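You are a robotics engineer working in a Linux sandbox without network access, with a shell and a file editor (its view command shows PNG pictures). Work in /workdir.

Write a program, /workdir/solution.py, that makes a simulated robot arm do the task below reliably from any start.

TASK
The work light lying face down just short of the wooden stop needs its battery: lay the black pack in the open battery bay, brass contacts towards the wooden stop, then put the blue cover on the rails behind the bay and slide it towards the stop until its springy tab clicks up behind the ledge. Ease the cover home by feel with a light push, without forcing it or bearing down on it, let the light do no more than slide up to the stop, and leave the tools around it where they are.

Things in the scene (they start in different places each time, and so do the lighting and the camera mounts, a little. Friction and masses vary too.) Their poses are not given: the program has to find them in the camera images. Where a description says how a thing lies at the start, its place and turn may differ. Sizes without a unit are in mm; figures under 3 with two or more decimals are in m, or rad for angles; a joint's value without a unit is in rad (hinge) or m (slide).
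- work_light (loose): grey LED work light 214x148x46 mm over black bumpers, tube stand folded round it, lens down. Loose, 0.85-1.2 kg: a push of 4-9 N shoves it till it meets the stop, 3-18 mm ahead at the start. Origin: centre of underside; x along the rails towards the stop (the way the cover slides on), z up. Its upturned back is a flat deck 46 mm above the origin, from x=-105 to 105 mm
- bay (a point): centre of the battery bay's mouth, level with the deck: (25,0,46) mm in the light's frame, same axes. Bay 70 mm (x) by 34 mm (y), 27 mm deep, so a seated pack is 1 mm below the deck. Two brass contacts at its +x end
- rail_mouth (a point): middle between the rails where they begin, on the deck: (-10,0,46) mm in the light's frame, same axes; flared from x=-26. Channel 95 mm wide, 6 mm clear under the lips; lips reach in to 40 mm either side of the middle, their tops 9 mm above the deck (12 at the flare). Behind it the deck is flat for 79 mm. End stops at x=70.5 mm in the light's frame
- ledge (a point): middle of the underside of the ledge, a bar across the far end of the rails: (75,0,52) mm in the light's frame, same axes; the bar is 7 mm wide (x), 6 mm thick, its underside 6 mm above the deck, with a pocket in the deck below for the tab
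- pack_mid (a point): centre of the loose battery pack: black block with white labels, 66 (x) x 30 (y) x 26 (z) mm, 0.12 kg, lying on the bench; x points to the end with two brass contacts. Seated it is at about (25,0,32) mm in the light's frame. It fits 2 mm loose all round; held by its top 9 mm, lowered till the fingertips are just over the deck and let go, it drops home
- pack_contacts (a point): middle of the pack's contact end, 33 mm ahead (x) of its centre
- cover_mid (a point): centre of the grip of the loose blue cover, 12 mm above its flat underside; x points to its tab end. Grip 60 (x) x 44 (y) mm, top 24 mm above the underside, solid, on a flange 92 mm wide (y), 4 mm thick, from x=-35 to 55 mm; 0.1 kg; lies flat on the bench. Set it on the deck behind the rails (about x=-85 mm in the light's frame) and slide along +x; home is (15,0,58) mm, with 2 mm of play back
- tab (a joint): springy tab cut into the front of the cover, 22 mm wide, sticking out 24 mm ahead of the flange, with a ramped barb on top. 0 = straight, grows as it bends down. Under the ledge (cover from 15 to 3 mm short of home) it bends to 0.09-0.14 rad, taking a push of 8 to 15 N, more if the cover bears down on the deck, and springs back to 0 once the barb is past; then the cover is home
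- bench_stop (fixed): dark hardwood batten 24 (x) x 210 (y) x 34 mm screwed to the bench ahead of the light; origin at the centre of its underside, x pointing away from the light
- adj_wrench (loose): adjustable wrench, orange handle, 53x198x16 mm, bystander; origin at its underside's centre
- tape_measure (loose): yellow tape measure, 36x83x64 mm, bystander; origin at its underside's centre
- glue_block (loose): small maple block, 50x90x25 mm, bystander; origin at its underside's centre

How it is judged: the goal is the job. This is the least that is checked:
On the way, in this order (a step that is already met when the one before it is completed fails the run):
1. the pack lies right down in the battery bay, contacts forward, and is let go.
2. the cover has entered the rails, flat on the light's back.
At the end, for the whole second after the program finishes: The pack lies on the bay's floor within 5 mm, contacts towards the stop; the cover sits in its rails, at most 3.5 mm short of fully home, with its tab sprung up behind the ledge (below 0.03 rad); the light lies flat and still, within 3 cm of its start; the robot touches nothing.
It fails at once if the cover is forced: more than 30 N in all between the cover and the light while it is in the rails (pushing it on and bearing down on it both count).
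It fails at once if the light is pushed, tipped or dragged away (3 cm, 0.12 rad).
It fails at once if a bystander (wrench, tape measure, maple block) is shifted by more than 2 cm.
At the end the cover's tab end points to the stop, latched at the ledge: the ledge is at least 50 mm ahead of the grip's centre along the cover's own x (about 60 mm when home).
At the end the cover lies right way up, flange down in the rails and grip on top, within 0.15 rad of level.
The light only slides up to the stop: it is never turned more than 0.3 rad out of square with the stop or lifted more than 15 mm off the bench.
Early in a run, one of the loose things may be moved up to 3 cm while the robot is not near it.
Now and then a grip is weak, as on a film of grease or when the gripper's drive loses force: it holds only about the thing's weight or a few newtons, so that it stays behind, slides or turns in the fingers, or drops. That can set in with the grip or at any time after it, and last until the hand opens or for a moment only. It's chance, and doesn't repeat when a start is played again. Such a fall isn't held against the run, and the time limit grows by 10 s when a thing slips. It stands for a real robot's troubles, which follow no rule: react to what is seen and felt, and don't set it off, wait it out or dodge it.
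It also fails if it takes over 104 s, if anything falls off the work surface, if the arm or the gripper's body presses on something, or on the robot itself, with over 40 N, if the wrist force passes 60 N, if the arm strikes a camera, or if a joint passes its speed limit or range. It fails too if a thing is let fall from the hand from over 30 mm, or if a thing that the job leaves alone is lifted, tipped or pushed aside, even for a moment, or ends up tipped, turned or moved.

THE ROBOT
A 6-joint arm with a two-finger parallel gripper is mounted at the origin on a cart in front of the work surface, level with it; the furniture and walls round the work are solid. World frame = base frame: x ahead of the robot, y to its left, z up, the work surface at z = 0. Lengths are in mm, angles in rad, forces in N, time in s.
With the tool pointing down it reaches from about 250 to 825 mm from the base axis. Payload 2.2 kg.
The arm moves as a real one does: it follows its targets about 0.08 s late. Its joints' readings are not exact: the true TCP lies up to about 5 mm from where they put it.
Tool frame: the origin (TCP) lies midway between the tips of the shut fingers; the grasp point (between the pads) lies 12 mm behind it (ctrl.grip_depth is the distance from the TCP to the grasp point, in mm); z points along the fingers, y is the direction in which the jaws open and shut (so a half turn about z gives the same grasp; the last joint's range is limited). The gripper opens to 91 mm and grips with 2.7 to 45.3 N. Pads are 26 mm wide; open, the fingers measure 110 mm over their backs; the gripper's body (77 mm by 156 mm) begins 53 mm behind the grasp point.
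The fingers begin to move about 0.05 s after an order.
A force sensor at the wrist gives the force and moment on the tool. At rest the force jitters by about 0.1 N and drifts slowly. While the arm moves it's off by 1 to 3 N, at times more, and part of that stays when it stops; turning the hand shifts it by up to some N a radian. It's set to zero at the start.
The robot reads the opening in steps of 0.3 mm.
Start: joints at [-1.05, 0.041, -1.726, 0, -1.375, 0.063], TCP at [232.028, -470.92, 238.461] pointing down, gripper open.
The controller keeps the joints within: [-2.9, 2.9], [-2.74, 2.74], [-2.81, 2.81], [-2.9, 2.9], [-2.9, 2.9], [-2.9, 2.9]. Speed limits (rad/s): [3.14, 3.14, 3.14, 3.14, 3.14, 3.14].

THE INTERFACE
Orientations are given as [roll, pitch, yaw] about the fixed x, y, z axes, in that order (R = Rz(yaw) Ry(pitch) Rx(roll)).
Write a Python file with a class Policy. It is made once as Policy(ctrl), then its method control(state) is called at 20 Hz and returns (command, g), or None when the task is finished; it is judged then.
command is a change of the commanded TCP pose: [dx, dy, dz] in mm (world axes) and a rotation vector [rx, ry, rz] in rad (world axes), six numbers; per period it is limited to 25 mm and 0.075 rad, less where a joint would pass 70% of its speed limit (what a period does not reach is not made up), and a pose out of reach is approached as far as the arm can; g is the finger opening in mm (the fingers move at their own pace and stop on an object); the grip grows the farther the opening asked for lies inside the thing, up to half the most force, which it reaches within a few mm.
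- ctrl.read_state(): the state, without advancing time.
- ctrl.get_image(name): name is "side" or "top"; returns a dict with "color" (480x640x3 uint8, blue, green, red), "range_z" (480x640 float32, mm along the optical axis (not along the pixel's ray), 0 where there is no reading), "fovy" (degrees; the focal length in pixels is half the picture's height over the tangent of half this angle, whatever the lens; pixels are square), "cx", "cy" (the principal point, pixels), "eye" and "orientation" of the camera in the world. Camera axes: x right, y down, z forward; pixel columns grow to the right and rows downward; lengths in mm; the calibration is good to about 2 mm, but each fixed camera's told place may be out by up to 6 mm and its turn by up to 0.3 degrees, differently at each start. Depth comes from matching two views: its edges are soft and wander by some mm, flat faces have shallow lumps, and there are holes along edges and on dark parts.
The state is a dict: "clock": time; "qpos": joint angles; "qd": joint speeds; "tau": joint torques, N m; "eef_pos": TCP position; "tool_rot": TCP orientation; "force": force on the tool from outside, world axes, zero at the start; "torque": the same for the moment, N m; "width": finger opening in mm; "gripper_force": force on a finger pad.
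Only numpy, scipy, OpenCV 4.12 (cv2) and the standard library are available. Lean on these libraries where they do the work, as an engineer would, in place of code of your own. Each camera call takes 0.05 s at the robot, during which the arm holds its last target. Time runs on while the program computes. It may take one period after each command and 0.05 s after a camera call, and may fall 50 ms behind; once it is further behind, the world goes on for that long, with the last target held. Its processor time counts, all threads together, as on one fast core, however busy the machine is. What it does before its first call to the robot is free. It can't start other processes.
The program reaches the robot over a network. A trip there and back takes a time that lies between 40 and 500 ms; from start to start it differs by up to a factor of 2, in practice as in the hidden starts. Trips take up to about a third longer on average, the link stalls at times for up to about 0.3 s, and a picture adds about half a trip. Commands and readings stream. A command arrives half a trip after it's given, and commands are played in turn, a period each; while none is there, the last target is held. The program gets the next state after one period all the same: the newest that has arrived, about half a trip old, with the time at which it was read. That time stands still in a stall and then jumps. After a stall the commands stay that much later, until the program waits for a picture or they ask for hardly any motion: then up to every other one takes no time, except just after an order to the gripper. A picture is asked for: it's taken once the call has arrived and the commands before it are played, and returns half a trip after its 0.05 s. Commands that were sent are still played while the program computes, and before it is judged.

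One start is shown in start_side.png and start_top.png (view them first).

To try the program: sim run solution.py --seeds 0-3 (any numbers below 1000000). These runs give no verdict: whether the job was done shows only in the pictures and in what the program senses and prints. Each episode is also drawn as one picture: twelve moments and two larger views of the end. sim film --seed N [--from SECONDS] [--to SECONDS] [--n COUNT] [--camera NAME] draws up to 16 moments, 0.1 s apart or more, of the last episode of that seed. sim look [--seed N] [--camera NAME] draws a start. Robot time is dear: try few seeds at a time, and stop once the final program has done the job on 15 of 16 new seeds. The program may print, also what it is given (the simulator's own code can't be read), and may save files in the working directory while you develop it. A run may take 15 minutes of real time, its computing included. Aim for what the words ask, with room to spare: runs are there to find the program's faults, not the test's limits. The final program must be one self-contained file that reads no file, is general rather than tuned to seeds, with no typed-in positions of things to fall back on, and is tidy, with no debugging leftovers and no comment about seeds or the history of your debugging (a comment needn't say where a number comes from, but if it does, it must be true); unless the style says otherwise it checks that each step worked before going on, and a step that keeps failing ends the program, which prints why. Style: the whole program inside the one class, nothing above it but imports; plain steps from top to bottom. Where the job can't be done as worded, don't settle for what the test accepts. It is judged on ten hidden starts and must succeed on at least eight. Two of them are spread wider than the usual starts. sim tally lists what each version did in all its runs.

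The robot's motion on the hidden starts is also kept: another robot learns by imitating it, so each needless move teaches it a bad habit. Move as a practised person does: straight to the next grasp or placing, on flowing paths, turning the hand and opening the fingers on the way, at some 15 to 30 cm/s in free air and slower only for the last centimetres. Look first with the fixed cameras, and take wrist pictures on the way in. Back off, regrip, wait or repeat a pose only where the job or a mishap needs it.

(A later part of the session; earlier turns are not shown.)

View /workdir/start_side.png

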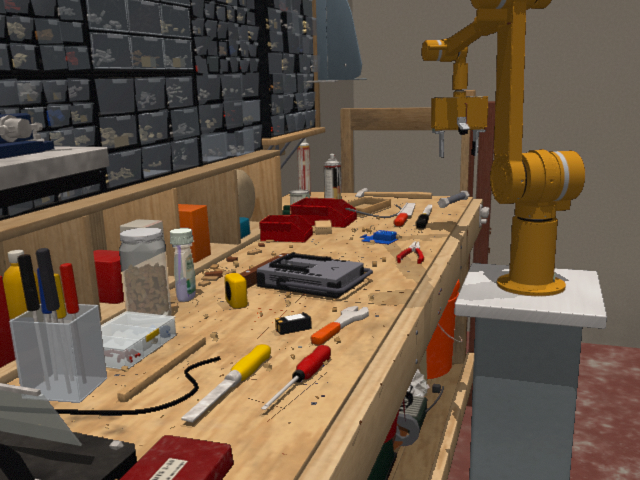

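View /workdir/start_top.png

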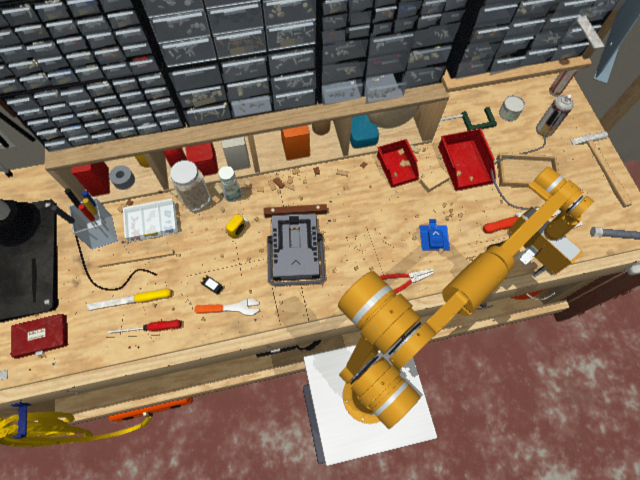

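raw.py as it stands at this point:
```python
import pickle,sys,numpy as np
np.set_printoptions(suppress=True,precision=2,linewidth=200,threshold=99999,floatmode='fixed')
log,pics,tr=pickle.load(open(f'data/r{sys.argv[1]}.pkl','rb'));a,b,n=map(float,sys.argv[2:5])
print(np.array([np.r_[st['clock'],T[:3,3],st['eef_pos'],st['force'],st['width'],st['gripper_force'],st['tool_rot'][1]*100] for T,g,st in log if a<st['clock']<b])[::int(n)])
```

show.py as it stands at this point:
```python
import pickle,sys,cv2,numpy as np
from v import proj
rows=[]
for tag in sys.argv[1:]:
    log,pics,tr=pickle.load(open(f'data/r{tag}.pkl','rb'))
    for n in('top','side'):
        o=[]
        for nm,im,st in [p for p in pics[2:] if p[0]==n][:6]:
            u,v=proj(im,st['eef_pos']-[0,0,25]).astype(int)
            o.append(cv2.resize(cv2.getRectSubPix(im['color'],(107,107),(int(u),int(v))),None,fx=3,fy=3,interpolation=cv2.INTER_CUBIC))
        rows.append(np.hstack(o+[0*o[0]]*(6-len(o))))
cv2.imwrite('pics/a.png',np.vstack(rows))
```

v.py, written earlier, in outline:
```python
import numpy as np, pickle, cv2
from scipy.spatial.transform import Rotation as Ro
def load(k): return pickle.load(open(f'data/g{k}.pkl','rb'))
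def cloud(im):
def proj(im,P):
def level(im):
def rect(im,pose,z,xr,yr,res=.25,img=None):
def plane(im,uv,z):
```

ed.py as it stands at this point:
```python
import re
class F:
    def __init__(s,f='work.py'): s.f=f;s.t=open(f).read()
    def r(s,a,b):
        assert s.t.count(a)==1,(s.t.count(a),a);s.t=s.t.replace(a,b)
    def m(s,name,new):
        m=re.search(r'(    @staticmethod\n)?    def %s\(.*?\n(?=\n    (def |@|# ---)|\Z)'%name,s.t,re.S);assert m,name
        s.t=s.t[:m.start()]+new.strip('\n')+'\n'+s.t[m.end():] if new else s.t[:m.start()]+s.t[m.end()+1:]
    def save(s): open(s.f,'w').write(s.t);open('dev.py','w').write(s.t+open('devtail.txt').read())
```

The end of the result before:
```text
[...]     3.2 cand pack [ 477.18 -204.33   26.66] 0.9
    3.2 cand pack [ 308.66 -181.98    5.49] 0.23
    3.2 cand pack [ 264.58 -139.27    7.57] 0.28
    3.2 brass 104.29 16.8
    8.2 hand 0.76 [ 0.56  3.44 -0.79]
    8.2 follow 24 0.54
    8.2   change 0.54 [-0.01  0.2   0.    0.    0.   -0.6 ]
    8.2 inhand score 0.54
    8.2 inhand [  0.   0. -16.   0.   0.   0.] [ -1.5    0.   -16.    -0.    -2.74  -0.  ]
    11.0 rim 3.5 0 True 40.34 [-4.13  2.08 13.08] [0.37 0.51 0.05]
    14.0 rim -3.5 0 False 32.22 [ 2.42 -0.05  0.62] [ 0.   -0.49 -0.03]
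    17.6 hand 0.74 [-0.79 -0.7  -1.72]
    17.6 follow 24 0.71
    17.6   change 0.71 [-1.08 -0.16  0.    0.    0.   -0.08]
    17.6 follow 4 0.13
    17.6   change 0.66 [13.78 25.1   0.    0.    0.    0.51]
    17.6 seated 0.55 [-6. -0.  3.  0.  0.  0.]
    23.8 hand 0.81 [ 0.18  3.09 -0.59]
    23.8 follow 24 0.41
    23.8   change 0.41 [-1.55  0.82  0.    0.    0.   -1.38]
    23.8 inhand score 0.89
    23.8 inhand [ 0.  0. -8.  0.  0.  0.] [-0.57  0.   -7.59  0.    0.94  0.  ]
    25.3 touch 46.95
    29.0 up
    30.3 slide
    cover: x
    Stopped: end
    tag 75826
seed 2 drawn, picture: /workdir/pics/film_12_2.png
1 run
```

```bash
cd /workdir; python3 raw.py 75826 24.6 42 3; python3 raw.py 75826 9.5 14.3 3; python3 show.py 75826
```

View /workdir/pics/a.png

```text
[[ 24.64 484.61 -61.03  56.55 485.21 -61.15  58.28   0.10  -0.00  -0.75  43.75  22.61  -0.04]
 [ 24.79 484.61 -61.03  55.95 485.00 -61.16  57.04  -0.01   0.10  -0.70  43.75  22.61  -0.04]
 [ 24.94 484.61 -61.03  55.35 484.90 -61.13  56.56   0.13   0.29  -0.85  43.75  22.61  -0.05]
 [ 25.09 484.61 -61.03  54.75 484.73 -61.12  55.81  -0.05  -0.04  -0.73  43.75  22.61  -0.01]
 [ 25.24 484.61 -61.03  54.15 484.66 -61.13  55.20  -0.10   0.63   1.42  43.75  22.61   0.01]
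 [ 25.39 484.61 -61.03  54.15 484.80 -61.14  55.15  -1.44   0.97   5.99  43.75  22.61  -0.02]
 [ 25.54 484.61 -61.03  54.15 484.91 -61.19  55.11  -2.07   0.84   8.19  43.75  22.61  -0.05]
 [ 25.69 484.61 -61.03  54.15 484.95 -61.18  55.14  -1.98   0.74   8.16  43.75  22.61  -0.06]
 [ 25.84 484.61 -61.03  54.15 484.97 -61.17  55.15  -1.90   0.98   7.97  43.75  22.61  -0.06]
 [ 25.99 484.61 -61.03  54.15 484.94 -61.16  55.11  -1.98   0.65   7.98  43.75  22.61  -0.06]
 [ 26.14 484.61 -61.03  54.45 484.96 -61.19  55.13  -2.19   0.81   8.07  43.75  22.61  -0.06]
 [ 26.29 484.61 -61.03  54.75 484.94 -61.18  55.14  -2.04   0.87   8.21  43.75  22.61  -0.06]
 [ 26.44 484.61 -61.03  55.05 484.93 -61.17  55.12  -1.99   0.83   8.15  43.75  22.61  -0.05]
 [ 26.59 484.61 -61.03  55.35 484.95 -61.17  55.14  -1.93   0.85   8.18  43.75  22.61  -0.06]
 [ 26.74 484.61 -61.03  55.65 484.96 -61.18  55.15  -1.88   0.59   8.15  43.75  22.61  -0.06]
 [ 26.89 484.61 -61.03  55.95 484.95 -61.17  55.13  -1.98   0.82   8.25  43.75  22.61  -0.06]
 [ 27.04 484.61 -61.03  56.25 484.96 -61.15  55.14  -2.08   0.80   7.98  43.75  22.61  -0.06]
 [ 27.19 484.61 -61.03  56.55 484.93 -61.18  55.12  -1.90   0.78   7.92  43.75  22.61  -0.05]
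 [ 27.34 484.61 -61.03  56.85 484.96 -61.17  55.13  -1.97   0.71   7.96  43.75  22.61  -0.06]
 [ 27.49 484.61 -61.03  57.15 484.93 -61.15  55.11  -1.85   0.83   8.10  43.75  22.61  -0.05]
 [ 27.64 484.61 -61.03  57.45 484.94 -61.17  55.14  -1.95   0.86   8.19  43.75  22.61  -0.06]
 [ 27.79 484.61 -61.03  57.75 484.93 -61.20  55.12  -1.99   0.80   8.22  43.75  22.61  -0.06]
 [ 27.94 484.61 -61.03  58.05 484.95 -61.18  55.14  -2.09   0.77   8.03  43.75  22.61  -0.06]
 [ 28.09 484.61 -61.03  58.35 484.94 -61.16  55.13  -2.11   0.95   7.92  43.75  22.61  -0.06]
 [ 28.24 484.61 -61.03  58.65 484.92 -61.18  55.14  -0.74   0.50   7.01  43.75  22.61  -0.05]
 [ 28.39 484.61 -61.03  58.95 484.95 -61.18  55.16  -0.56   0.57   6.98  43.75  22.61  -0.06]
 [ 28.54 484.61 -61.03  59.15 484.92 -61.18  55.15   0.88   0.20   5.96  43.75  22.61  -0.04]
 [ 28.69 484.61 -61.03  59.15 484.90 -61.18  55.20   0.95  -0.19   3.15  43.75  22.60  -0.05]
 [ 28.84 484.61 -61.03  59.15 483.48 -61.06  55.67   0.24   0.22  -0.56  43.75  22.61   0.35]
 [ 28.99 484.61 -61.03  59.15 483.42 -61.06  56.96   0.14   0.46  -0.77  43.75  22.61   0.28]
 [ 29.14 484.61 -61.03  58.40 483.41 -61.04  57.71  -0.15   0.06  -0.96  43.75  22.61   0.23]
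 [ 29.29 484.61 -61.03  57.65 483.42 -61.05  57.90  -0.07   0.14  -0.91  43.75  22.61   0.21]
 [ 29.44 484.61 -61.03  56.90 483.43 -61.03  57.91  -0.09   0.16  -0.71  43.75  22.61   0.21]
 [ 29.59 484.61 -61.03  56.15 483.42 -61.05  57.88  -0.00   0.15  -0.68  43.75  22.61   0.21]
 [ 29.74 484.61 -61.03  55.40 483.84 -61.06  57.89  -0.24   0.36  -0.88  43.75  22.61   0.07]
 [ 29.89 484.61 -61.03  55.35 484.49 -61.11  57.02  -0.54   0.09  -1.03  43.75  22.61  -0.07]
 [ 30.04 484.61 -61.03  55.35 484.52 -61.11  55.82  -0.32   0.17  -0.98  43.75  22.61   0.00]
 [ 30.19 484.61 -61.03  55.35 484.52 -61.13  55.51  -0.32   0.19  -0.98  43.75  22.61   0.03]
 [ 30.34 485.83 -61.32  55.35 484.51 -61.11  55.35  -0.11   0.26  -0.66  43.75  22.61   0.04]
 [ 30.49 489.47 -62.20  55.35 484.54 -61.13  55.33  -0.17   0.13  -0.81  43.75  22.61   0.03]
 [ 30.64 493.12 -63.08  55.35 487.01 -61.28  55.19  -1.35   0.20   3.54  43.75  22.61   0.00]
 [ 30.79 496.76 -63.96  55.35 491.48 -61.90  55.23  -1.25   0.82   3.04  43.75  22.61  -0.13]
 [ 30.94 500.41 -64.84  55.35 495.58 -63.13  55.22  -1.20   0.38   3.43  43.75  22.61  -0.25]
 [ 31.09 504.05 -65.72  55.35 499.03 -64.27  55.21  -1.25   0.57   3.02  43.75  22.61  -0.18]
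 [ 31.24 507.70 -66.60  55.35 502.39 -65.26  55.26  -1.00   0.27   2.83  43.75  22.61  -0.09]
 [ 31.39 511.34 -67.48  55.35 505.86 -66.15  55.26  -0.89   0.72   2.38  43.75  22.61  -0.04]
 [ 31.54 514.99 -68.36  55.35 509.47 -67.04  55.30  -1.24   0.47   1.97  43.75  22.61  -0.02]
 [ 31.69 518.63 -69.24  55.35 513.03 -67.89  55.28  -1.17   0.54   2.21  43.75  22.61   0.01]
 [ 31.84 522.28 -70.12  55.35 516.66 -68.78  55.28  -0.98   0.59   1.62  43.75  22.61   0.02]
 [ 31.99 525.92 -71.00  55.35 520.30 -69.65  55.30  -0.85   0.57   1.57  43.75  22.61   0.02]
 [ 32.14 529.57 -71.88  55.35 523.95 -70.52  55.33  -0.77   0.56   1.93  43.75  22.61   0.02]
 [ 32.29 533.21 -72.76  55.35 527.62 -71.40  55.34  -0.67   0.55   1.72  43.75  22.61   0.01]
 [ 32.44 536.86 -73.64  55.35 531.22 -72.30  55.33  -1.13   0.81   1.75  43.75  22.61   0.02]
 [ 32.59 540.50 -74.52  55.35 534.90 -73.18  55.36  -1.18   0.30   1.88  43.75  22.61   0.01]
 [ 32.74 544.15 -75.41  55.35 538.53 -74.04  55.34  -1.15   0.58   1.90  43.75  22.61   0.02]
 [ 32.89 547.80 -76.29  55.35 542.17 -74.94  55.34  -1.22   0.63   1.80  43.75  22.61   0.02]
 [ 33.04 551.44 -77.17  55.35 545.85 -75.78  55.37  -0.96   0.74   2.24  43.75  22.61   0.02]
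 [ 33.19 555.09 -78.05  55.35 549.48 -76.71  55.37  -0.75   0.47   1.90  43.75  22.61   0.02]
 [ 33.34 557.52 -78.63  55.35 553.12 -77.59  55.37  -0.97   0.88   2.27  43.75  22.61   0.02]
 [ 33.49 557.52 -78.63  55.35 556.49 -78.38  55.35  -0.95   0.66   2.52  43.75  22.61   0.00]
 [ 33.64 557.52 -78.63  55.35 557.71 -78.68  55.40  -0.89   0.91   2.80  43.75  22.61   0.00]
 [ 33.79 557.52 -78.63  55.35 557.71 -78.69  55.39  -1.01   0.73   2.97  43.75  22.61   0.00]
 [ 33.94 558.00 -78.75  55.35 557.71 -78.68  55.41  -0.88   0.49   2.62  43.75  22.61  -0.00]
 [ 34.09 558.73 -78.93  55.35 557.70 -78.70  55.40  -0.96   0.64   2.77  43.75  22.61  -0.00]
 [ 34.24 559.46 -79.10  55.35 558.04 -78.68  55.38  -0.98   0.35   2.81  43.75  22.61   0.04]
 [ 34.39 560.19 -79.28  55.35 559.14 -78.81  55.39  -1.27   0.63   2.95  43.75  22.61  -0.02]
 [ 34.54 560.92 -79.45  55.35 559.75 -79.13  55.39  -1.11   1.13   2.96  43.75  22.61   0.03]
 [ 34.69 561.65 -79.63  55.35 560.51 -79.40  55.41  -1.07   1.01   2.95  43.75  22.61   0.03]
 [ 34.84 562.38 -79.81  55.35 561.22 -79.63  55.39  -1.35   0.62   3.48  43.75  22.61   0.02]
 [ 34.99 563.11 -79.98  55.35 561.98 -79.80  55.40  -1.58   0.89   3.69  43.75  22.61   0.02]
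 [ 35.14 563.83 -80.16  55.35 562.71 -79.94  55.39  -1.41   0.64   3.57  43.75  22.61   0.02]
 [ 35.29 564.56 -80.33  55.35 563.47 -80.09  55.40  -1.47   0.72   3.82  43.75  22.61   0.01]
 [ 35.44 565.29 -80.51  55.35 564.20 -80.25  55.39  -1.35   0.69   4.01  43.75  22.61   0.01]
 [ 35.59 566.02 -80.69  55.35 564.93 -80.41  55.40  -1.51   0.65   4.02  43.75  22.61   0.01]
 [ 35.74 566.75 -80.86  55.35 565.66 -80.62  55.39  -1.33   0.94   3.98  43.75  22.61   0.01]
 [ 35.89 567.48 -81.04  55.35 566.39 -80.78  55.40  -1.10   0.82   4.25  43.75  22.61   0.01]
 [ 36.04 568.21 -81.21  55.35 566.88 -80.92  55.36  -2.33   1.42   5.26  43.75  22.61   0.08]
 [ 36.19 568.94 -81.39  55.35 567.37 -80.99  55.40  -3.30   1.59   6.10  43.75  22.61   0.14]
 [ 36.34 569.67 -81.57  55.35 567.99 -81.13  55.36  -3.71   1.75   6.23  43.75  22.61   0.17]
 [ 36.49 570.40 -81.74  55.35 568.60 -81.26  55.39  -4.42   1.85   6.47  43.75  22.61   0.20]
 [ 36.64 571.12 -81.92  55.35 569.16 -81.39  55.35  -4.61   1.85   6.73  43.75  22.61   0.25]
 [ 36.79 571.85 -82.10  55.35 569.77 -81.51  55.38  -4.78   2.36   7.27  43.75  22.61   0.28]
 [ 36.94 572.58 -82.27  55.35 570.49 -81.71  55.36  -4.46   1.71   6.93  43.75  22.61   0.28]
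 [ 37.09 573.31 -82.45  55.35 571.38 -81.95  55.37  -4.23   1.57   6.92  43.75  22.61   0.23]
 [ 37.24 574.04 -82.62  55.35 572.25 -82.20  55.37  -4.49   1.66   7.02  43.75  22.61   0.18]
 [ 37.39 574.77 -82.80  55.35 572.62 -82.29  55.36  -5.05   2.18   7.55  43.75  22.61   0.30]
 [ 37.54 575.50 -82.98  55.35 573.55 -82.41  55.40  -4.95   1.20   7.06  43.75  22.61   0.24]
 [ 37.69 576.23 -83.15  55.35 574.42 -82.64  55.38  -4.64   1.57   7.04  43.75  22.61   0.19]
 [ 37.84 576.96 -83.33  55.35 574.91 -82.80  55.39  -4.94   2.00   7.47  43.75  22.61   0.27]
 [ 37.99 577.69 -83.50  55.35 575.71 -82.92  55.36  -4.97   0.92   7.16  43.75  22.61   0.25]
 [ 38.14 578.42 -83.68  55.35 576.61 -83.18  55.39  -4.49   1.71   6.83  43.75  22.61   0.19]
 [ 38.29 579.14 -83.86  55.35 577.11 -83.35  55.37  -5.21   2.11   7.17  43.75  22.61   0.27]
 [ 38.44 579.87 -84.03  55.35 577.92 -83.48  55.40  -4.37   0.69   6.94  43.75  22.61   0.24]
 [ 38.59 580.60 -84.21  55.35 578.80 -83.72  55.39  -4.36   1.70   7.17  43.75  22.61   0.19]
 [ 38.74 581.33 -84.38  55.35 579.30 -83.88  55.41  -5.13   2.24   7.51  43.75  22.61   0.26]
 [ 38.89 582.06 -84.56  55.35 579.95 -83.96  55.39  -5.28   1.99   7.53  43.75  22.61   0.29]
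 [ 39.04 582.79 -84.74  55.35 580.32 -83.98  55.39  -6.50   2.32   8.46  43.75  22.61   0.39]
 [ 39.19 583.52 -84.91  55.35 580.80 -83.99  55.39  -7.37   2.70   9.14  43.75  22.61   0.46]
 [ 39.34 584.25 -85.09  55.35 581.44 -84.08  55.40  -7.45   2.75   9.32  43.75  22.61   0.49]
 [ 39.49 584.98 -85.26  55.35 582.53 -84.34  55.47  -4.96   2.81   7.13  43.75  22.61   0.39]
 [ 39.64 585.71 -85.44  55.35 583.55 -84.64  55.42  -3.58   2.13   6.12  43.75  22.61   0.33]
 [ 39.79 586.43 -85.62  55.35 584.49 -84.89  55.46  -3.76   2.31   6.41  43.75  22.61   0.27]
 [ 39.94 586.68 -85.67  55.35 585.33 -85.09  55.43  -4.21   2.54   6.42  43.75  22.61   0.23]
 [ 40.09 586.68 -85.67  55.35 586.10 -85.29  55.41  -3.89   2.17   6.21  43.75  22.61   0.18]
 [ 40.24 586.68 -85.67  55.35 586.14 -85.31  55.42  -4.19   2.24   6.58  43.75  22.61   0.18]
 [ 40.38 586.68 -85.67  55.35 586.14 -85.29  55.41  -4.02   2.18   6.51  43.75  22.61   0.18]]
[[  9.52 597.68 -89.17  64.27 597.55 -89.13  65.31  -0.16   0.24  -0.86  29.75  22.65   0.06]
 [  9.67 597.68 -89.17  63.07 597.96 -89.15  65.28   0.10   0.46  -0.69  29.75  22.65  -0.08]
 [  9.82 597.68 -89.17  61.87 598.23 -89.19  64.27  -0.81   0.52   0.63  29.75  22.65  -0.10]
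 [  9.97 597.68 -89.17  60.67 598.69 -89.04  63.30  -0.07   1.84  -0.58  29.75  22.65  -0.18]
 [ 10.12 597.68 -89.17  59.47 599.01 -88.87  62.14   0.35   2.15  -0.81  29.75  22.65  -0.21]
 [ 10.27 597.68 -89.17  58.27 599.35 -88.88  61.28   0.26   2.13  -0.79  29.75  22.65  -0.27]
 [ 10.42 597.68 -89.17  57.07 599.73 -88.93  60.41  -0.02   2.22  -0.55  29.75  22.65  -0.34]
 [ 10.57 597.68 -89.17  55.87 600.07 -89.00  59.50   0.54   1.79  -0.59  29.75  22.65  -0.41]
 [ 10.72 597.68 -89.17  54.47 599.05 -88.88  57.53   0.23   2.73   4.14  29.75  22.65  -0.25]
 [ 10.87 597.68 -89.17  54.47 599.21 -88.92  57.34  -3.16   2.98  10.94  29.75  22.65  -0.27]
 [ 11.02 597.68 -89.17  55.97 599.21 -88.93  57.32  -3.80   3.02  11.91  29.75  22.65  -0.27]
 [ 11.17 597.68 -89.17  63.55 599.22 -88.91  57.34  -3.77   3.00  11.90  29.75  22.65  -0.27]
 [ 11.32 597.68 -89.17  66.46 599.15 -88.92  57.71   1.42   1.85  -0.68  29.75  22.65  -0.31]
 [ 11.47 596.25 -88.85  66.66 596.28 -88.61  60.61   0.54   1.62  -1.69  29.75  22.65   0.47]
 [ 11.62 591.71 -87.82  65.66 595.71 -88.69  63.56  -0.29   0.52  -1.94  29.75  22.65   0.46]
 [ 11.77 590.86 -87.62  65.47 594.14 -88.50  66.98   0.23   0.58  -0.67  29.75  22.65   0.05]
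 [ 11.92 590.86 -87.62  65.47 590.60 -88.18  66.15  -0.03   0.43  -0.91  29.75  22.65   0.22]
 [ 12.07 590.86 -87.62  65.07 590.66 -88.17  65.86   0.27   0.16  -1.20  29.75  22.65   0.09]
 [ 12.22 590.86 -87.62  63.87 590.82 -88.17  65.76   0.34   0.24  -0.92  29.75  22.65   0.03]
 [ 12.37 590.86 -87.62  62.67 591.00 -88.21  65.37   0.09   0.32  -1.23  29.75  22.65  -0.10]
 [ 12.52 590.86 -87.62  61.47 591.29 -88.23  65.00   0.24   0.08  -1.24  29.75  22.65  -0.27]
 [ 12.67 590.86 -87.62  60.57 591.54 -88.06  64.37  -0.03   0.00  -1.02  29.75  22.65  -0.37]
 [ 12.82 590.86 -87.62  59.37 591.52 -87.70  62.30   0.83   0.12  -0.73  29.75  22.65  -0.26]
 [ 12.97 590.86 -87.62  58.17 591.54 -87.67  60.66   1.69  -0.21  -0.54  29.75  22.65  -0.20]
 [ 13.12 590.86 -87.62  56.97 591.53 -87.66  59.19   2.33  -0.22  -0.61  29.75  22.65  -0.17]
 [ 13.27 590.86 -87.62  54.57 591.56 -87.65  57.95   2.90  -0.19  -0.34  29.75  22.65  -0.17]
 [ 13.42 590.86 -87.62  51.57 591.22 -87.64  56.17   2.42  -0.59  -0.27  29.75  22.65  -0.08]
 [ 13.57 590.86 -87.62  49.47 590.96 -87.61  52.93   2.28  -0.04  -0.44  29.75  22.65  -0.01]
 [ 13.72 590.86 -87.62  49.47 590.87 -87.62  49.89   2.93  -0.55  -0.55  29.75  22.65   0.02]
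 [ 13.87 590.86 -87.62  49.47 590.66 -87.59  49.18   2.83  -0.23  -0.65  29.75  22.65   0.08]
 [ 14.02 590.86 -87.62  49.47 590.68 -87.59  49.20   2.62  -0.43  -0.58  29.75  22.65   0.07]
 [ 14.17 590.86 -87.62  49.47 590.66 -87.61  49.17   2.77  -0.17  -0.67  30.10   4.46   0.08]]
```

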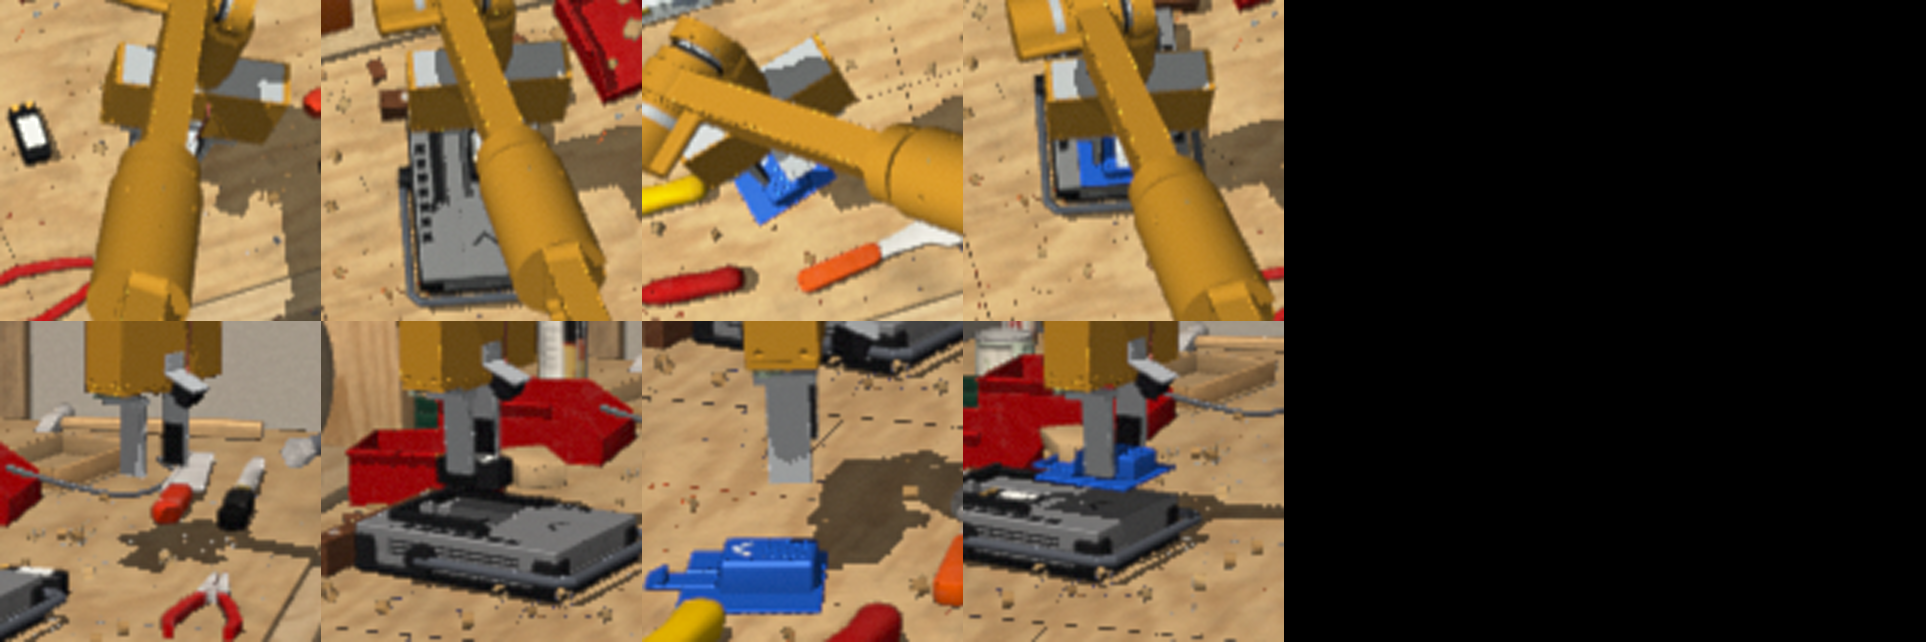

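```bash
cd /workdir; cat > zoom.py <<'E'
import pickle,sys,cv2,numpy as np
from v import proj
rows=[]
for a in sys.argv[1:]:
    tag,i,x,y=a.split(':');i=int(i)
    log,pics,tr=pickle.load(open(f'data/r{tag}.pkl','rb'));o=[]
    for nm,im,st in pics[2*i:2*i+2]:
        u,v=proj(im,np.array([float(x),float(y),46])).astype(int)
        o.append(cv2.resize(cv2.getRectSubPix(im['color'],(110,70),(int(u),int(v))),None,fx=8,fy=8,interpolation=cv2.INTER_CUBIC))
    rows.append(np.hstack(o))
cv2.imwrite('pics/a.png',np.vstack(rows))
E
python3 zoom.py 75826:3:590:-85 75826:2:590:-85 62098:3:600:30
```

View /workdir/pics/a.png

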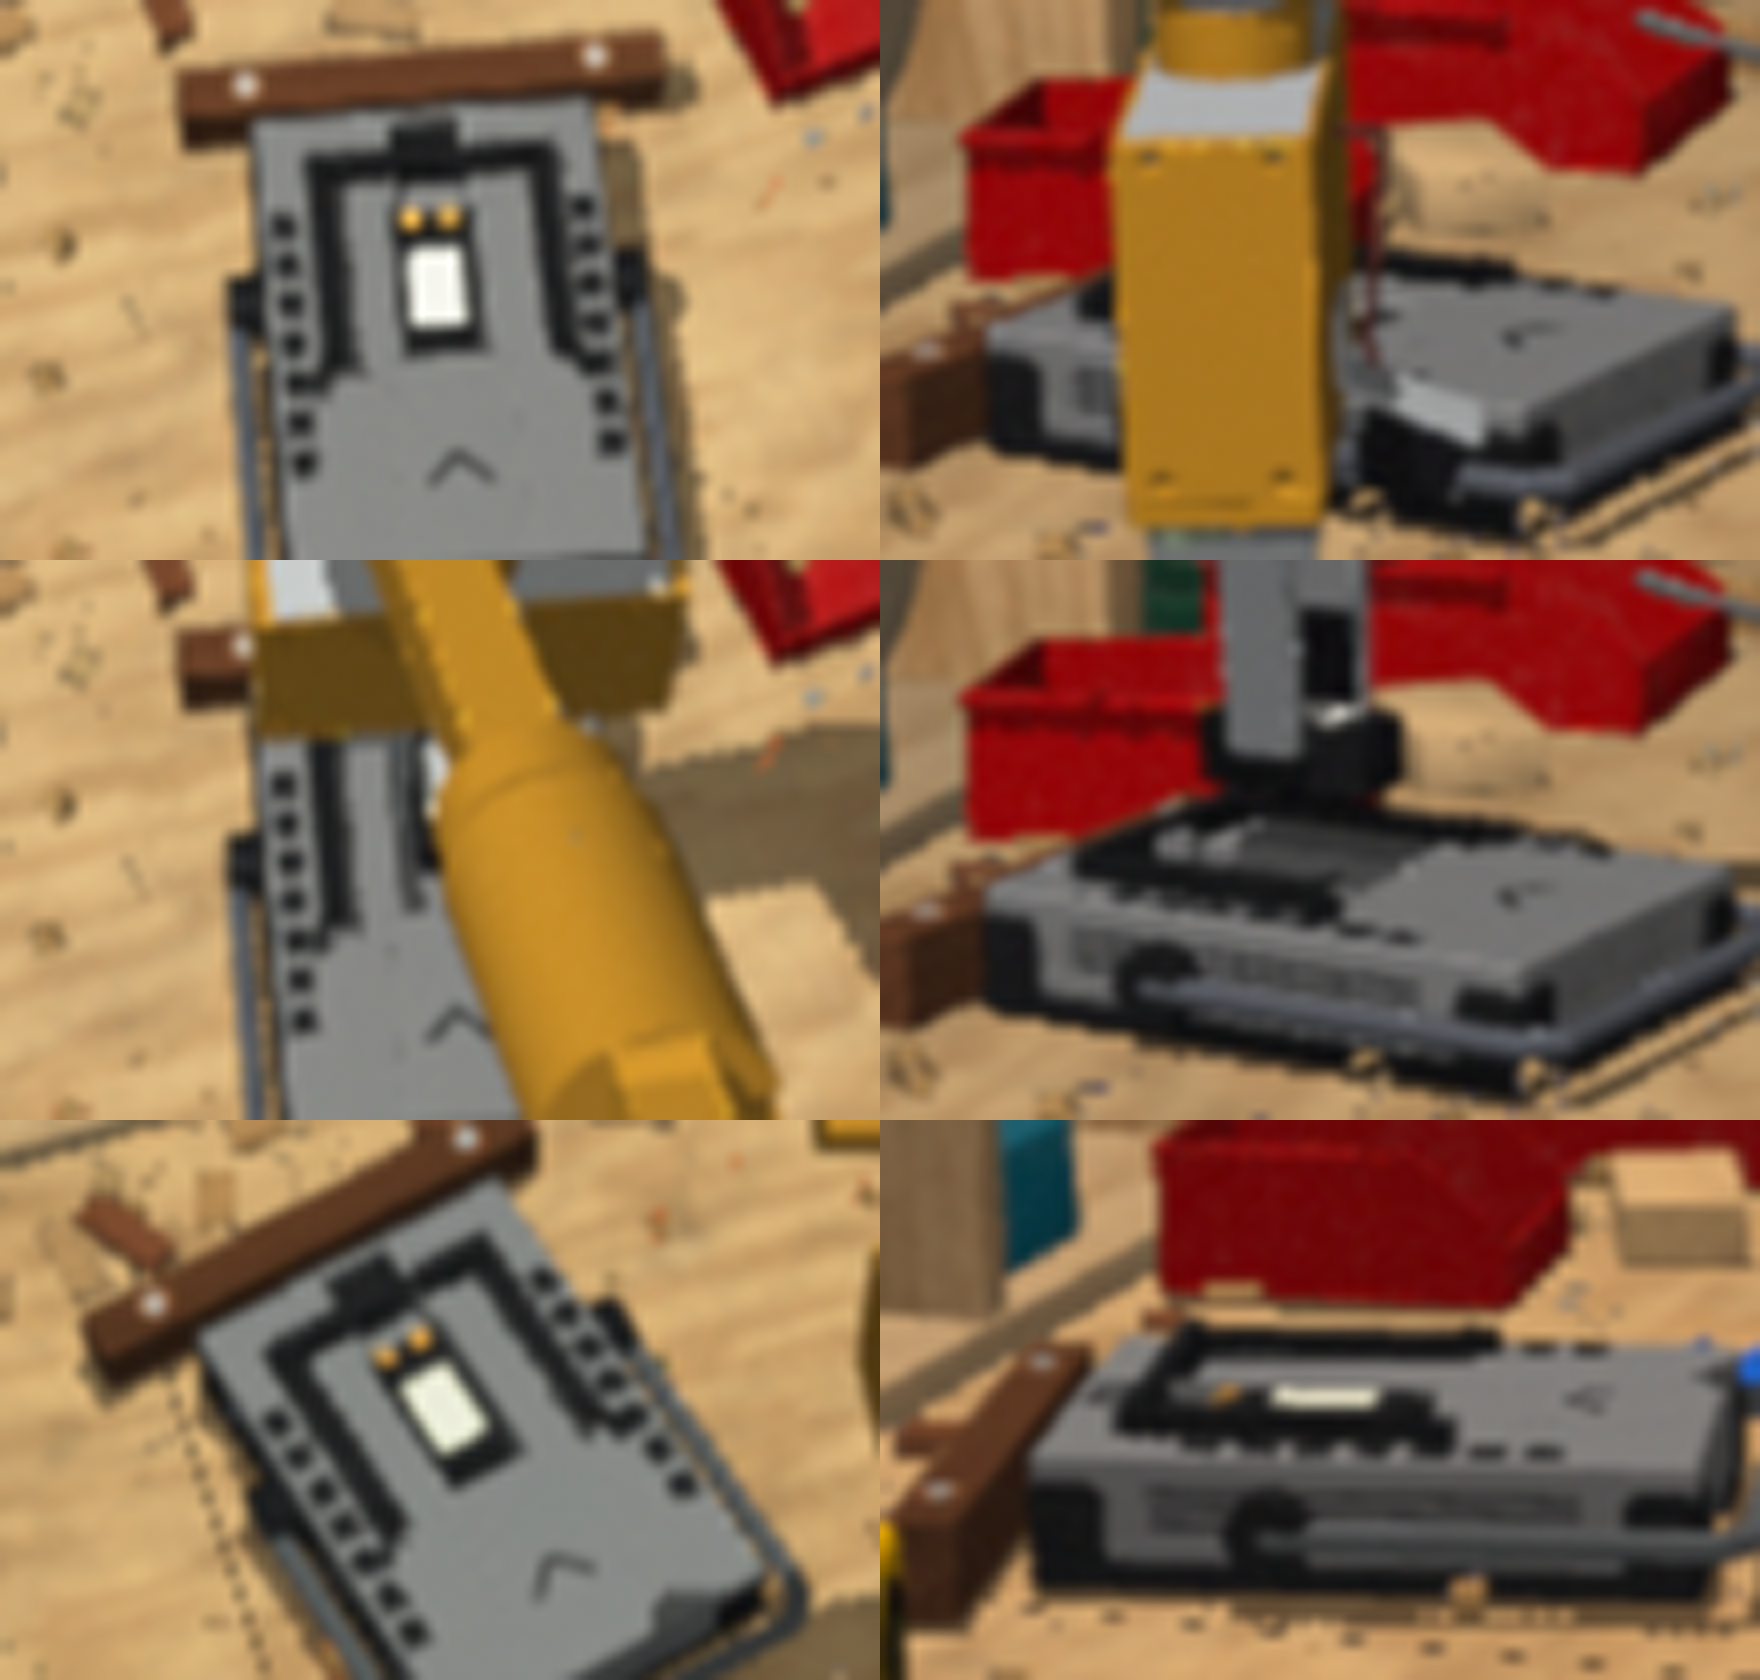

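```bash
cd /workdir; cat > e2.py <<'E'
from ed import F
f=F()
f.r("CARRY = DECK + 30 ","CARRY = DECK + 34 ")
f.r('''    # Models are boxes''','''    SENSOR_HEIGHT = 195  # force sensor above the TCP

    # Models are boxes''')
f.r('''# width: between the pads; grip: fingertips above the part's underside.''','''# width: between the pads; grip: fingertips above its underside; level: pitch too small to measure.''')
f.r('"grip": 16, "pose": None, "lost": False}','"grip": 16, "level": 0.05}')
f.r('"grip": 8, "pose": None, "lost": False}','"grip": 8, "level": 0.025}')
f.m('fit_cover','''
    def fit_cover(self):
        yield from self.approach_cover()
        if not self.on_track(self.cover["pose"]) and not self.pack_seated():
            print("pack: it is not lying in the bay")
            yield from self.attempt(self.pack, self.load_pack)
            yield from self.approach_cover()
            if not self.pack_seated():
                raise self.Mishap("the pack is still not lying in the bay")
        yield from self.grasp(self.cover)
        if self.on_track(self.cover["pose"]):
            height, zero = self.DECK + 1, self.state["force"]
        else:
            yield from self.carry(self.cover, self.SET_DOWN_X)
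            height, zero = self.DECK + 2, self.state["force"]
            yield from self.move(self.holding_at(self.SET_DOWN_X, self.DECK + 16),
                                 self.holding_at(self.SET_DOWN_X, height), speed=70)
        clicked = yield from self.slide_home(height, zero)
        yield from self.release(self.cover)
        yield from self.move(self.raised(self.hand(), 45))
        yield from self.check_home(clicked)
''')
f.r('''            yield from self.look()
            seen = self.follow(self.COVER, self.COVER, cover["pose"])
            if seen is not None:
                cover["pose"] = seen
                return
''','''            yield from self.look()
            self.follow_light()
            seen = self.follow(self.COVER, self.COVER, cover["pose"])
            if seen is not None:
                cover["pose"] = seen
                return
''')
f.r('''        if not cover["lost"]:
''','''        if not cover["lost"] and self.on_track(cover["pose"]):
            return
        if not cover["lost"]:
''')
f.r('''            yield from self.look()
            seen = self.find(part)''','''            yield from self.look()
            self.follow_light()
            seen = self.find(part)''')
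f.m('carry','''
    def carry(self, part, x):
        """Carry the part over a place on the light's middle line and see how it sits in the fingers."""
        yield from self.travel(self.holding_at(x, self.CARRY))
        yield from self.look()
        yield from self.hold(1)
        self.follow_light()
        expected = self.hand_seen @ self.in_hand
        seen, score = self.search([self.side], part["model"], [expected], (6, 0, 3))
        self.note('inhand score', score)
        if score < 0.5:
            starts = [self.hand_seen @ self.pose(z=5, pitch=p) @ self.pose(z=-5) @ self.in_hand
                      for p in np.arange(-0.6, 0.61, 0.1)]
            seen, score = self.search([self.side], part["model"], starts, (15, 0, 7))
        if score < 0.25:
            raise self.Mishap("it cannot be seen in the fingers")
        seen = self.refine([self.side], part["model"], seen, "xzp")
        self.note('inhand', score, np.linalg.inv(self.hand_seen) @ seen)
        if abs(seen[2, 0]) < part["level"]:
            seen = self.refine([self.side], part["model"], self.flat(seen), "xz")
        self.in_hand = np.linalg.inv(self.hand_seen) @ seen
        self.note('  used', self.in_hand)
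''')
f.m('lower_into_bay','''
    def lower_into_bay(self):
        """Lower the pack until the fingertips are just over the deck, stepping away from what it catches on."""
        x, y = self.BAY_X, 0.0
        for _ in range(5):
            free = self.state
            yield from self.move(self.holding_at(x, self.DECK + 18, y), self.holding_at(x, self.DECK + 3, y),
                                 speed=70, end_speed=9)
            goal = self.holding_at(x, self.DECK, y)
            entered = goal[2, 3] - 4
            goal[2, 3] = self.DECK + 3 + 13 * abs(goal[2, 0])
            caught = yield from self.feel(goal, speed=9, force=4, clear_below=entered)
            self.note('bay', caught, (self.state["force"] - free["force"]) @ self.light[:3, :3])
            if not caught or self.hand(self.reading())[2, 3] < goal[2, 3] + 3:
                return
            yield from self.hold(5)
            force, torque = ((self.state[key] - free[key]) @ self.light[:3, :3] for key in ("force", "torque"))
            lever = self.SENSOR_HEIGHT + self.pack["grip"]
            contact = (1000 * np.array([-torque[1], torque[0]]) - lever * force[:2]) / max(force[2], 2)
            self.note('rim', force, torque, contact, (self.hand(self.reading()) @ self.in_hand)[2, 3])
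            print("pack: caught on the rim of the bay, stepping aside")
            yield from self.move(self.holding_at(x, self.DECK + 8, y), speed=70)
            x, y = (x, y) - 2.5 * (contact / (33, 15)).clip(-1, 1)
        raise self.Mishap("it keeps catching on the rim of the bay")
''')
f.m('set_on_deck','')
f.m('slide_home','''
    def slide_home(self, height, zero):
        """Slide the cover along the rails just clear of the deck, and return whether the tab was felt to click.

        The cover gives way to the rails until the tab meets the ledge. From there it creeps, taking the
        light along to the stop, until the push has eased off over the barb and firms up again.
        """
        axes, to_light = self.light[:3, :3], np.linalg.inv(self.light)
        home = self.HOME_X + max((to_light @ self.stop)[0, 3] - self.NOSE_X, 0)
        ledge = self.HOME_X - 17
        x = (to_light @ self.hand() @ self.in_hand)[0, 3]
        give, speed, push, peak, clicked = np.zeros(2), 0.0, 0.0, 0.0, False
        for _ in range(400):
            at = (to_light @ self.hand(self.reading()) @ self.in_hand)[0, 3]
            force = (self.state["force"] - zero) @ axes
            push = (push - force[0]) / 2
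            peak = max(peak, push)
            clicked = clicked or (at > home - 4 and push < min(peak - 4, 0.5 * peak))
            self.trace.append((self.state['clock'], x - home, at - home, *((to_light @ self.hand(self.reading()) @ self.in_hand)[1:3, 3] - [0, self.DECK]), *give, *force, self.state['gripper_force'], clicked, home))
            if -force[0] > (5 if clicked else 17.5 if at > ledge else 10) or at > home + 6:
                break
            if self.state["gripper_force"] < 8:
                print("cover: the grip has gone weak")
                break
            if at < ledge:
                give = (give + 0.012 * (force[1:] - force[1:].clip(-1.5, 1.5))).clip(-2, 2)
            creep = 8 if x < home - 10 else 4.5
            speed = min(speed + 4, np.clip(1.5 * (ledge - x), creep, 35))
            x = min(x + speed * self.PERIOD, max(at + 8 + 0.25 * speed, x))
            yield self.command(self.holding_at(x, height + give[1], give[0]))
        self.note('slide', home - 15, at - home, peak, clicked)
        return clicked
''')
f.m('check_home','''
    def check_home(self, clicked):
        """See from the side how far the light has slid and where the cover stands on it."""
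        yield from self.look()
        light, _ = self.search([self.side], self.LIGHT_SIDE, [self.light @ self.pose(18)], (27, 0, 0))
        self.note('light slid', np.linalg.inv(self.light) @ self.refine([self.side], self.LIGHT_SIDE, light, "x"))
        self.light = self.refine([self.side], self.LIGHT_SIDE, light, "x")
        home = self.light @ self.pose(self.HOME_X, 0, self.DECK)
        seen, score = self.search([self.side], self.COVER, [home @ self.pose(-51)], (57, 0, 0))
        self.cover.update(pose=self.refine([self.side], self.COVER, seen, "x"), lost=score < 0.35)
        short = -(np.linalg.inv(home) @ self.cover["pose"])[0, 3]
        self.note('home', score, short)
        if self.cover["lost"]:
            raise self.Mishap("it is not seen in the rails")
        if short > (3 if clicked else 1):
            raise self.Mishap(f"it is {short:.1f} mm short of home")
''')
f.r('''"""Take both pictures, and update the light's pose and the hand's offset from them."""''','''"""Take both pictures and measure the hand's offset in them."""''')
f.r('''        light = self.follow(self.LIGHT_TOP, self.LIGHT_SIDE, self.light, still=1.5)
        if light is not None:
            self.light = light
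''','''
    def follow_light(self):
        """Update the light's pose: exactly if the top camera has a clear view, else only if it has moved."""
        seen, score = self.search([self.top], self.LIGHT_TOP, [self.light], (33, 33, 0))
        self.note('light top', score)
        if score > 0.7:
            seen = self.refine([self.top], self.LIGHT_TOP, seen, "xyw")
            self.note('  change', np.linalg.inv(self.light) @ seen)
        else:
            seen = self.follow(self.LIGHT_TOP, self.LIGHT_SIDE, self.light)
        if seen is not None:
            self.light = seen
''')
f.r("T, still=4.0):","T):")
f.r("abs(self.yaw(change)) < still","abs(self.yaw(change)) < 3.5")
f.r("        if score < 0.45:\n            seen, score = self.search(views, None","        if score < 0.38:\n            seen, score = self.search(views, None")
f.r("        if score < 0.35:\n            return None","        if score < 0.38:\n            return None")
f.m('pack_seated','''
    def pack_seated(self):
        """Whether either camera sees the pack's label where it belongs, level with the deck."""
        seated = self.light @ self.pose(self.BAY_X, 0, self.BAY_FLOOR)
        scores = [self.search([view], self.PACK[1:2], [seated], (3, 1.5, 0))[1] for view in (self.top, self.side)]
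        self.note('seated', *scores)
        return max(scores) > 0.55
''')
f.r('''        if part is self.pack and best is not None and not self.contacts_ahead(best):
            best = best @ self.pose(2 * centre, yaw=np.pi)
            best = self.refine([self.top], part["model"], best, "xyw")
        return best
''','''        return best
''')
f.r('''            if score > best_score:
                best, best_score = self.refine([self.top], part["model"], T, "xyw"), score
''','''            if score <= best_score:
                continue
            if part is self.pack:
                brass = self.brass_ahead(T)
                if abs(brass) < 12:
                    continue
                T = T if brass > 0 else T @ self.pose(2 * centre, yaw=np.pi)
            best, best_score = self.refine([self.top], part["model"], T, "xyw"), score
''')
f.r('''    def contacts_ahead(self, T):
        """Whether there is more brass at the front end of a pack at this pose than at its back."""''','''    def brass_ahead(self, T):
        """How much yellower the front end of a pack at this pose is than its back end."""''')
f.r("return front > back","return front - back")
f.save()
E
python3 e2.py; sim run dev.py --seeds 0,3,4,5 | grep -v cand
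```

```text
seed 0: ran (31.29 s, 1.07 s of it while the program computed)
  peaks (forces smoothed over 0.04 s; joint_speed as a share of its limit): {'wrist_N': 14.18, 'joint_speed': 0.17}
  printed:
    0.0 light 0.88
    0.0 stop 0.51
    0.0 side 0.77 [-1.19  0.29 -0.52]
    0.0 brass 91.7 22.76
    2.9 hand 0.68 [ 1.28  1.22 -0.42]
    2.9 light top 0.91
    2.9   change [ 0.  0.  0.  0.  0. -0.]
    2.9 brass 87.12 22.29
    8.6 hand 0.73 [ 0.79 -0.55 -1.29]
    8.7 light top 0.36
    8.7 follow 24 0.54
    8.7   change 0.54 [0.29 0.02 0.   0.   0.   0.69]
    8.7 inhand score 0.82
    8.7 inhand 0.82 [  0.18   0.   -14.16  -0.    -0.94   0.  ]
    8.7   used [  0.02  -0.   -14.24  -0.01  -0.01  -0.  ]
    10.8 bay False [-0.01 -0.08  0.09]
    13.7 hand 0.54 [ 1.22 -1.77 -1.31]
    13.7 light top 0.91
    13.7   change [-0.03 -0.14  0.    0.    0.   -0.06]
    13.7 follow 4 0.78
    13.7   change 0.78 [-1.66 -0.45  0.    0.    0.   -0.48]
    13.7 seated 1.0 0.55
    18.8 hand 0.78 [ 0.87  0.06 -0.61]
    18.9 light top 0.14
    18.9 follow 24 0.43
    18.9   change 0.43 [ 0.16 -0.55  0.    0.    0.    0.7 ]
    18.9 inhand score 0.91
    18.9 inhand 0.91 [-1.22  0.   -7.17 -0.    0.33 -0.  ]
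    18.9   used [-1.15 -0.   -7.19 -0.01 -0.02  0.  ]
    27.9 slide 5.84 1.25 9.27 True
    29.7 hand 0.83 [ 1.39 -0.57 -1.37]
    29.7 light slid [ 6.26  0.    0.    0.    0.   -0.  ]
    29.7 home 0.65 -0.03
    Done: the pack is in the bay and the cover is home.
    tag 61875
seed 3: ran (42.65 s, 1.12 s of it while the program computed)
  peaks (forces smoothed over 0.04 s; joint_speed as a share of its limit): {'wrist_N': 12.33, 'joint_speed': 0.21}
  printed:
    0.0 light 0.86
    0.0 stop 0.53
    0.0 side 0.9 [-0.3  -0.01 -2.71]
    0.0 brass 83.94 48.86
    2.8 hand 0.65 [-0.03 -2.82 -0.  ]
    2.8 light top 0.93
    2.8   change [-0.01 -0.    0.    0.    0.    0.01]
    2.8 brass 40.84 36.09
    4.5 hand 0.62 [-0.22 -2.82  0.3 ]
    4.5 light top 0.93
    4.5   change [ 0.    0.01  0.    0.    0.   -0.01]
    4.5 brass 80.93 50.31
    pack: it slipped out of the fingers
    10.7 hand 0.63 [-0.28 -2.97  0.17]
    10.7 light top 0.93
    10.7   change [-0.   -0.01  0.    0.    0.    0.  ]
    12.3 hand 0.64 [ 0.01 -3.45  0.45]
    12.3 light top 0.93
    12.3   change [ 0.01  0.01  0.    0.    0.   -0.  ]
    12.3 brass 69.62 45.1
    18.7 hand 0.78 [-1.28 -3.39 -0.88]
    18.8 light top 0.25
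    18.8 follow 24 0.55
    18.8   change 0.55 [0.01 0.03 0.   0.   0.   0.16]
    18.8 inhand score 0.67
    18.8 inhand 0.67 [  0.37   0.   -16.46   0.    -2.26  -0.  ]
    18.8   used [ -0.01   0.   -16.46  -0.03  -0.01  -0.  ]
    21.0 bay False [-0.24  0.25  0.25]
    23.9 hand 0.68 [-0.97 -4.28 -1.51]
    23.9 light top 0.92
    23.9   change [-0.06  0.04  0.    0.    0.   -0.02]
    23.9 follow 4 0.66
    23.9   change 0.66 [ 1.52 -0.3   0.    0.    0.    0.1 ]
    23.9 seated 0.99 0.39
    29.0 hand 0.81 [-0.72 -4.26 -1.4 ]
    29.0 light top 0.13
    29.0 follow 24 0.48
    29.0   change 0.48 [ 0.13 -0.37  0.    0.    0.    0.3 ]
    29.0 inhand score 0.85
    29.0 inhand 0.85 [ 0.92  0.   -6.95 -0.    0.42 -0.  ]
    29.0   used [ 0.96 -0.   -7.   -0.02 -0.02  0.  ]
    39.4 slide 16.38 2.2 5.26 True
    41.0 hand 0.86 [-0.97 -3.35 -1.11]
    41.0 light slid [16.81  0.    0.    0.    0.   -0.  ]
    41.0 home 0.55 -2.58
    Done: the pack is in the bay and the cover is home.
    tag 60576
seed 4: ran (32.95 s, 1.12 s of it while the program computed)
  peaks (forces smoothed over 0.04 s; joint_speed as a share of its limit): {'wrist_N': 11.94, 'joint_speed': 0.24}
  printed:
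    0.0 light 0.93
    0.0 stop 0.57
    0.0 side 0.55 [12.27 -2.83 -3.64]
    0.0 brass 109.24 28.02
    4.8 hand 0.65 [-9.64  0.35 -0.79]
    4.8 light top 0.75
    4.8   change [-0.31  0.07  0.    0.    0.    0.01]
    4.8 brass 78.01 34.37
    10.4 hand 0.77 [-9.87  0.79 -2.09]
    10.5 light top 0.33
    10.5 follow 24 0.43
    10.5   change 0.43 [ 0.77 -0.15  0.    0.    0.    0.43]
    10.5 inhand score 0.72
    10.5 inhand 0.72 [ -1.05   0.   -13.49  -0.    -0.35  -0.  ]
    10.5   used [ -1.11  -0.   -13.51  -0.    -0.02  -0.  ]
    12.6 bay False [-0.08  0.3   0.15]
    15.4 hand 0.8 [-9.3   2.57 -0.86]
    15.4 light top 0.93
    15.4   change [ 0.18 -1.13  0.    0.    0.   -0.48]
    15.4 follow 4 0.69
    15.4   change 0.69 [ 1.02 -1.31  0.    0.    0.    2.09]
    15.4 seated 1.0 0.84
    20.5 hand 0.66 [-9.71 -0.1  -1.54]
    20.5 light top 0.24
    20.5 follow 24 0.37
    20.5 inhand score 0.84
    20.5 inhand 0.84 [ 0.73 -0.   -6.27  0.    0.37  0.  ]
    20.5   used [ 0.84 -0.   -6.26  0.09  0.04 -0.  ]
    29.9 slide 8.15 2.76 4.81 True
    31.4 hand 0.8 [-9.38  0.46 -2.17]
    31.4 light slid [ 9.05  0.    0.    0.    0.   -0.  ]
    31.4 home 0.51 -1.98
    Done: the pack is in the bay and the cover is home.
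    tag 59908
seed 5: ran (32.52 s, 0.62 s of it while the program computed)
  peaks (forces smoothed over 0.04 s; joint_speed as a share of its limit): {'wrist_N': 13.13, 'joint_speed': 0.19}
  printed:
    0.0 light 0.87
    0.0 stop 0.48
    0.0 side 0.77 [ 4.66 -0.61 -2.61]
    0.0 brass 114.94 6.23
    3.0 hand 0.78 [-3.69  2.05 -1.8 ]
    3.0 light top 0.97
    3.0   change [ 0.01  0.01  0.    0.    0.   -0.  ]
    3.0 brass 115.13 13.05
    8.2 hand 0.78 [-5.14  0.65 -1.42]
    8.2 light top 0.36
    8.2 follow 24 0.58
    8.2   change 0.58 [ 0.37 -0.3   0.    0.    0.    0.28]
    8.2 inhand score 0.76
    8.2 inhand 0.76 [  1.08  -0.   -15.44  -0.    -0.49   0.  ]
    8.2   used [  1.02  -0.   -15.45  -0.01  -0.02  -0.  ]
    10.3 bay False [0.41 0.38 0.25]
    13.7 hand 0.69 [-5.15 -3.15 -2.05]
    13.7 light top 0.96
    13.7   change [-0.04  0.01  0.    0.    0.   -0.02]
    13.7 follow 4 0.73
    13.7   change 0.73 [-1.62  0.49  0.    0.    0.   -0.36]
    13.7 seated 0.99 0.7
    19.3 hand 0.85 [-4.75  0.21 -1.43]
    19.4 light top 0.12
    19.4 follow 24 0.46
    19.4   change 0.46 [ 0.41 -0.7   0.    0.    0.    1.43]
    19.4 inhand score 0.89
    19.4 inhand 0.89 [-1.33  0.   -7.2   0.   -0.28 -0.  ]
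    19.4   used [-1.41 -0.   -7.18  0.06 -0.    0.  ]
    29.6 slide 16.03 2.15 4.75 True
    31.1 hand 0.86 [-5.13  0.83 -1.87]
    31.1 light slid [16.4 -0.   0.   0.   0.   0. ]
    31.1 home 0.62 -0.52
    Done: the pack is in the bay and the cover is home.
    tag 85489
seed 0 drawn, picture: /workdir/pics/film_16_0.png
seed 3 drawn, picture: /workdir/pics/film_16_3.png
seed 4 drawn, picture: /workdir/pics/film_16_4.png
seed 5 drawn, picture: /workdir/pics/film_16_5.png
4 run
```

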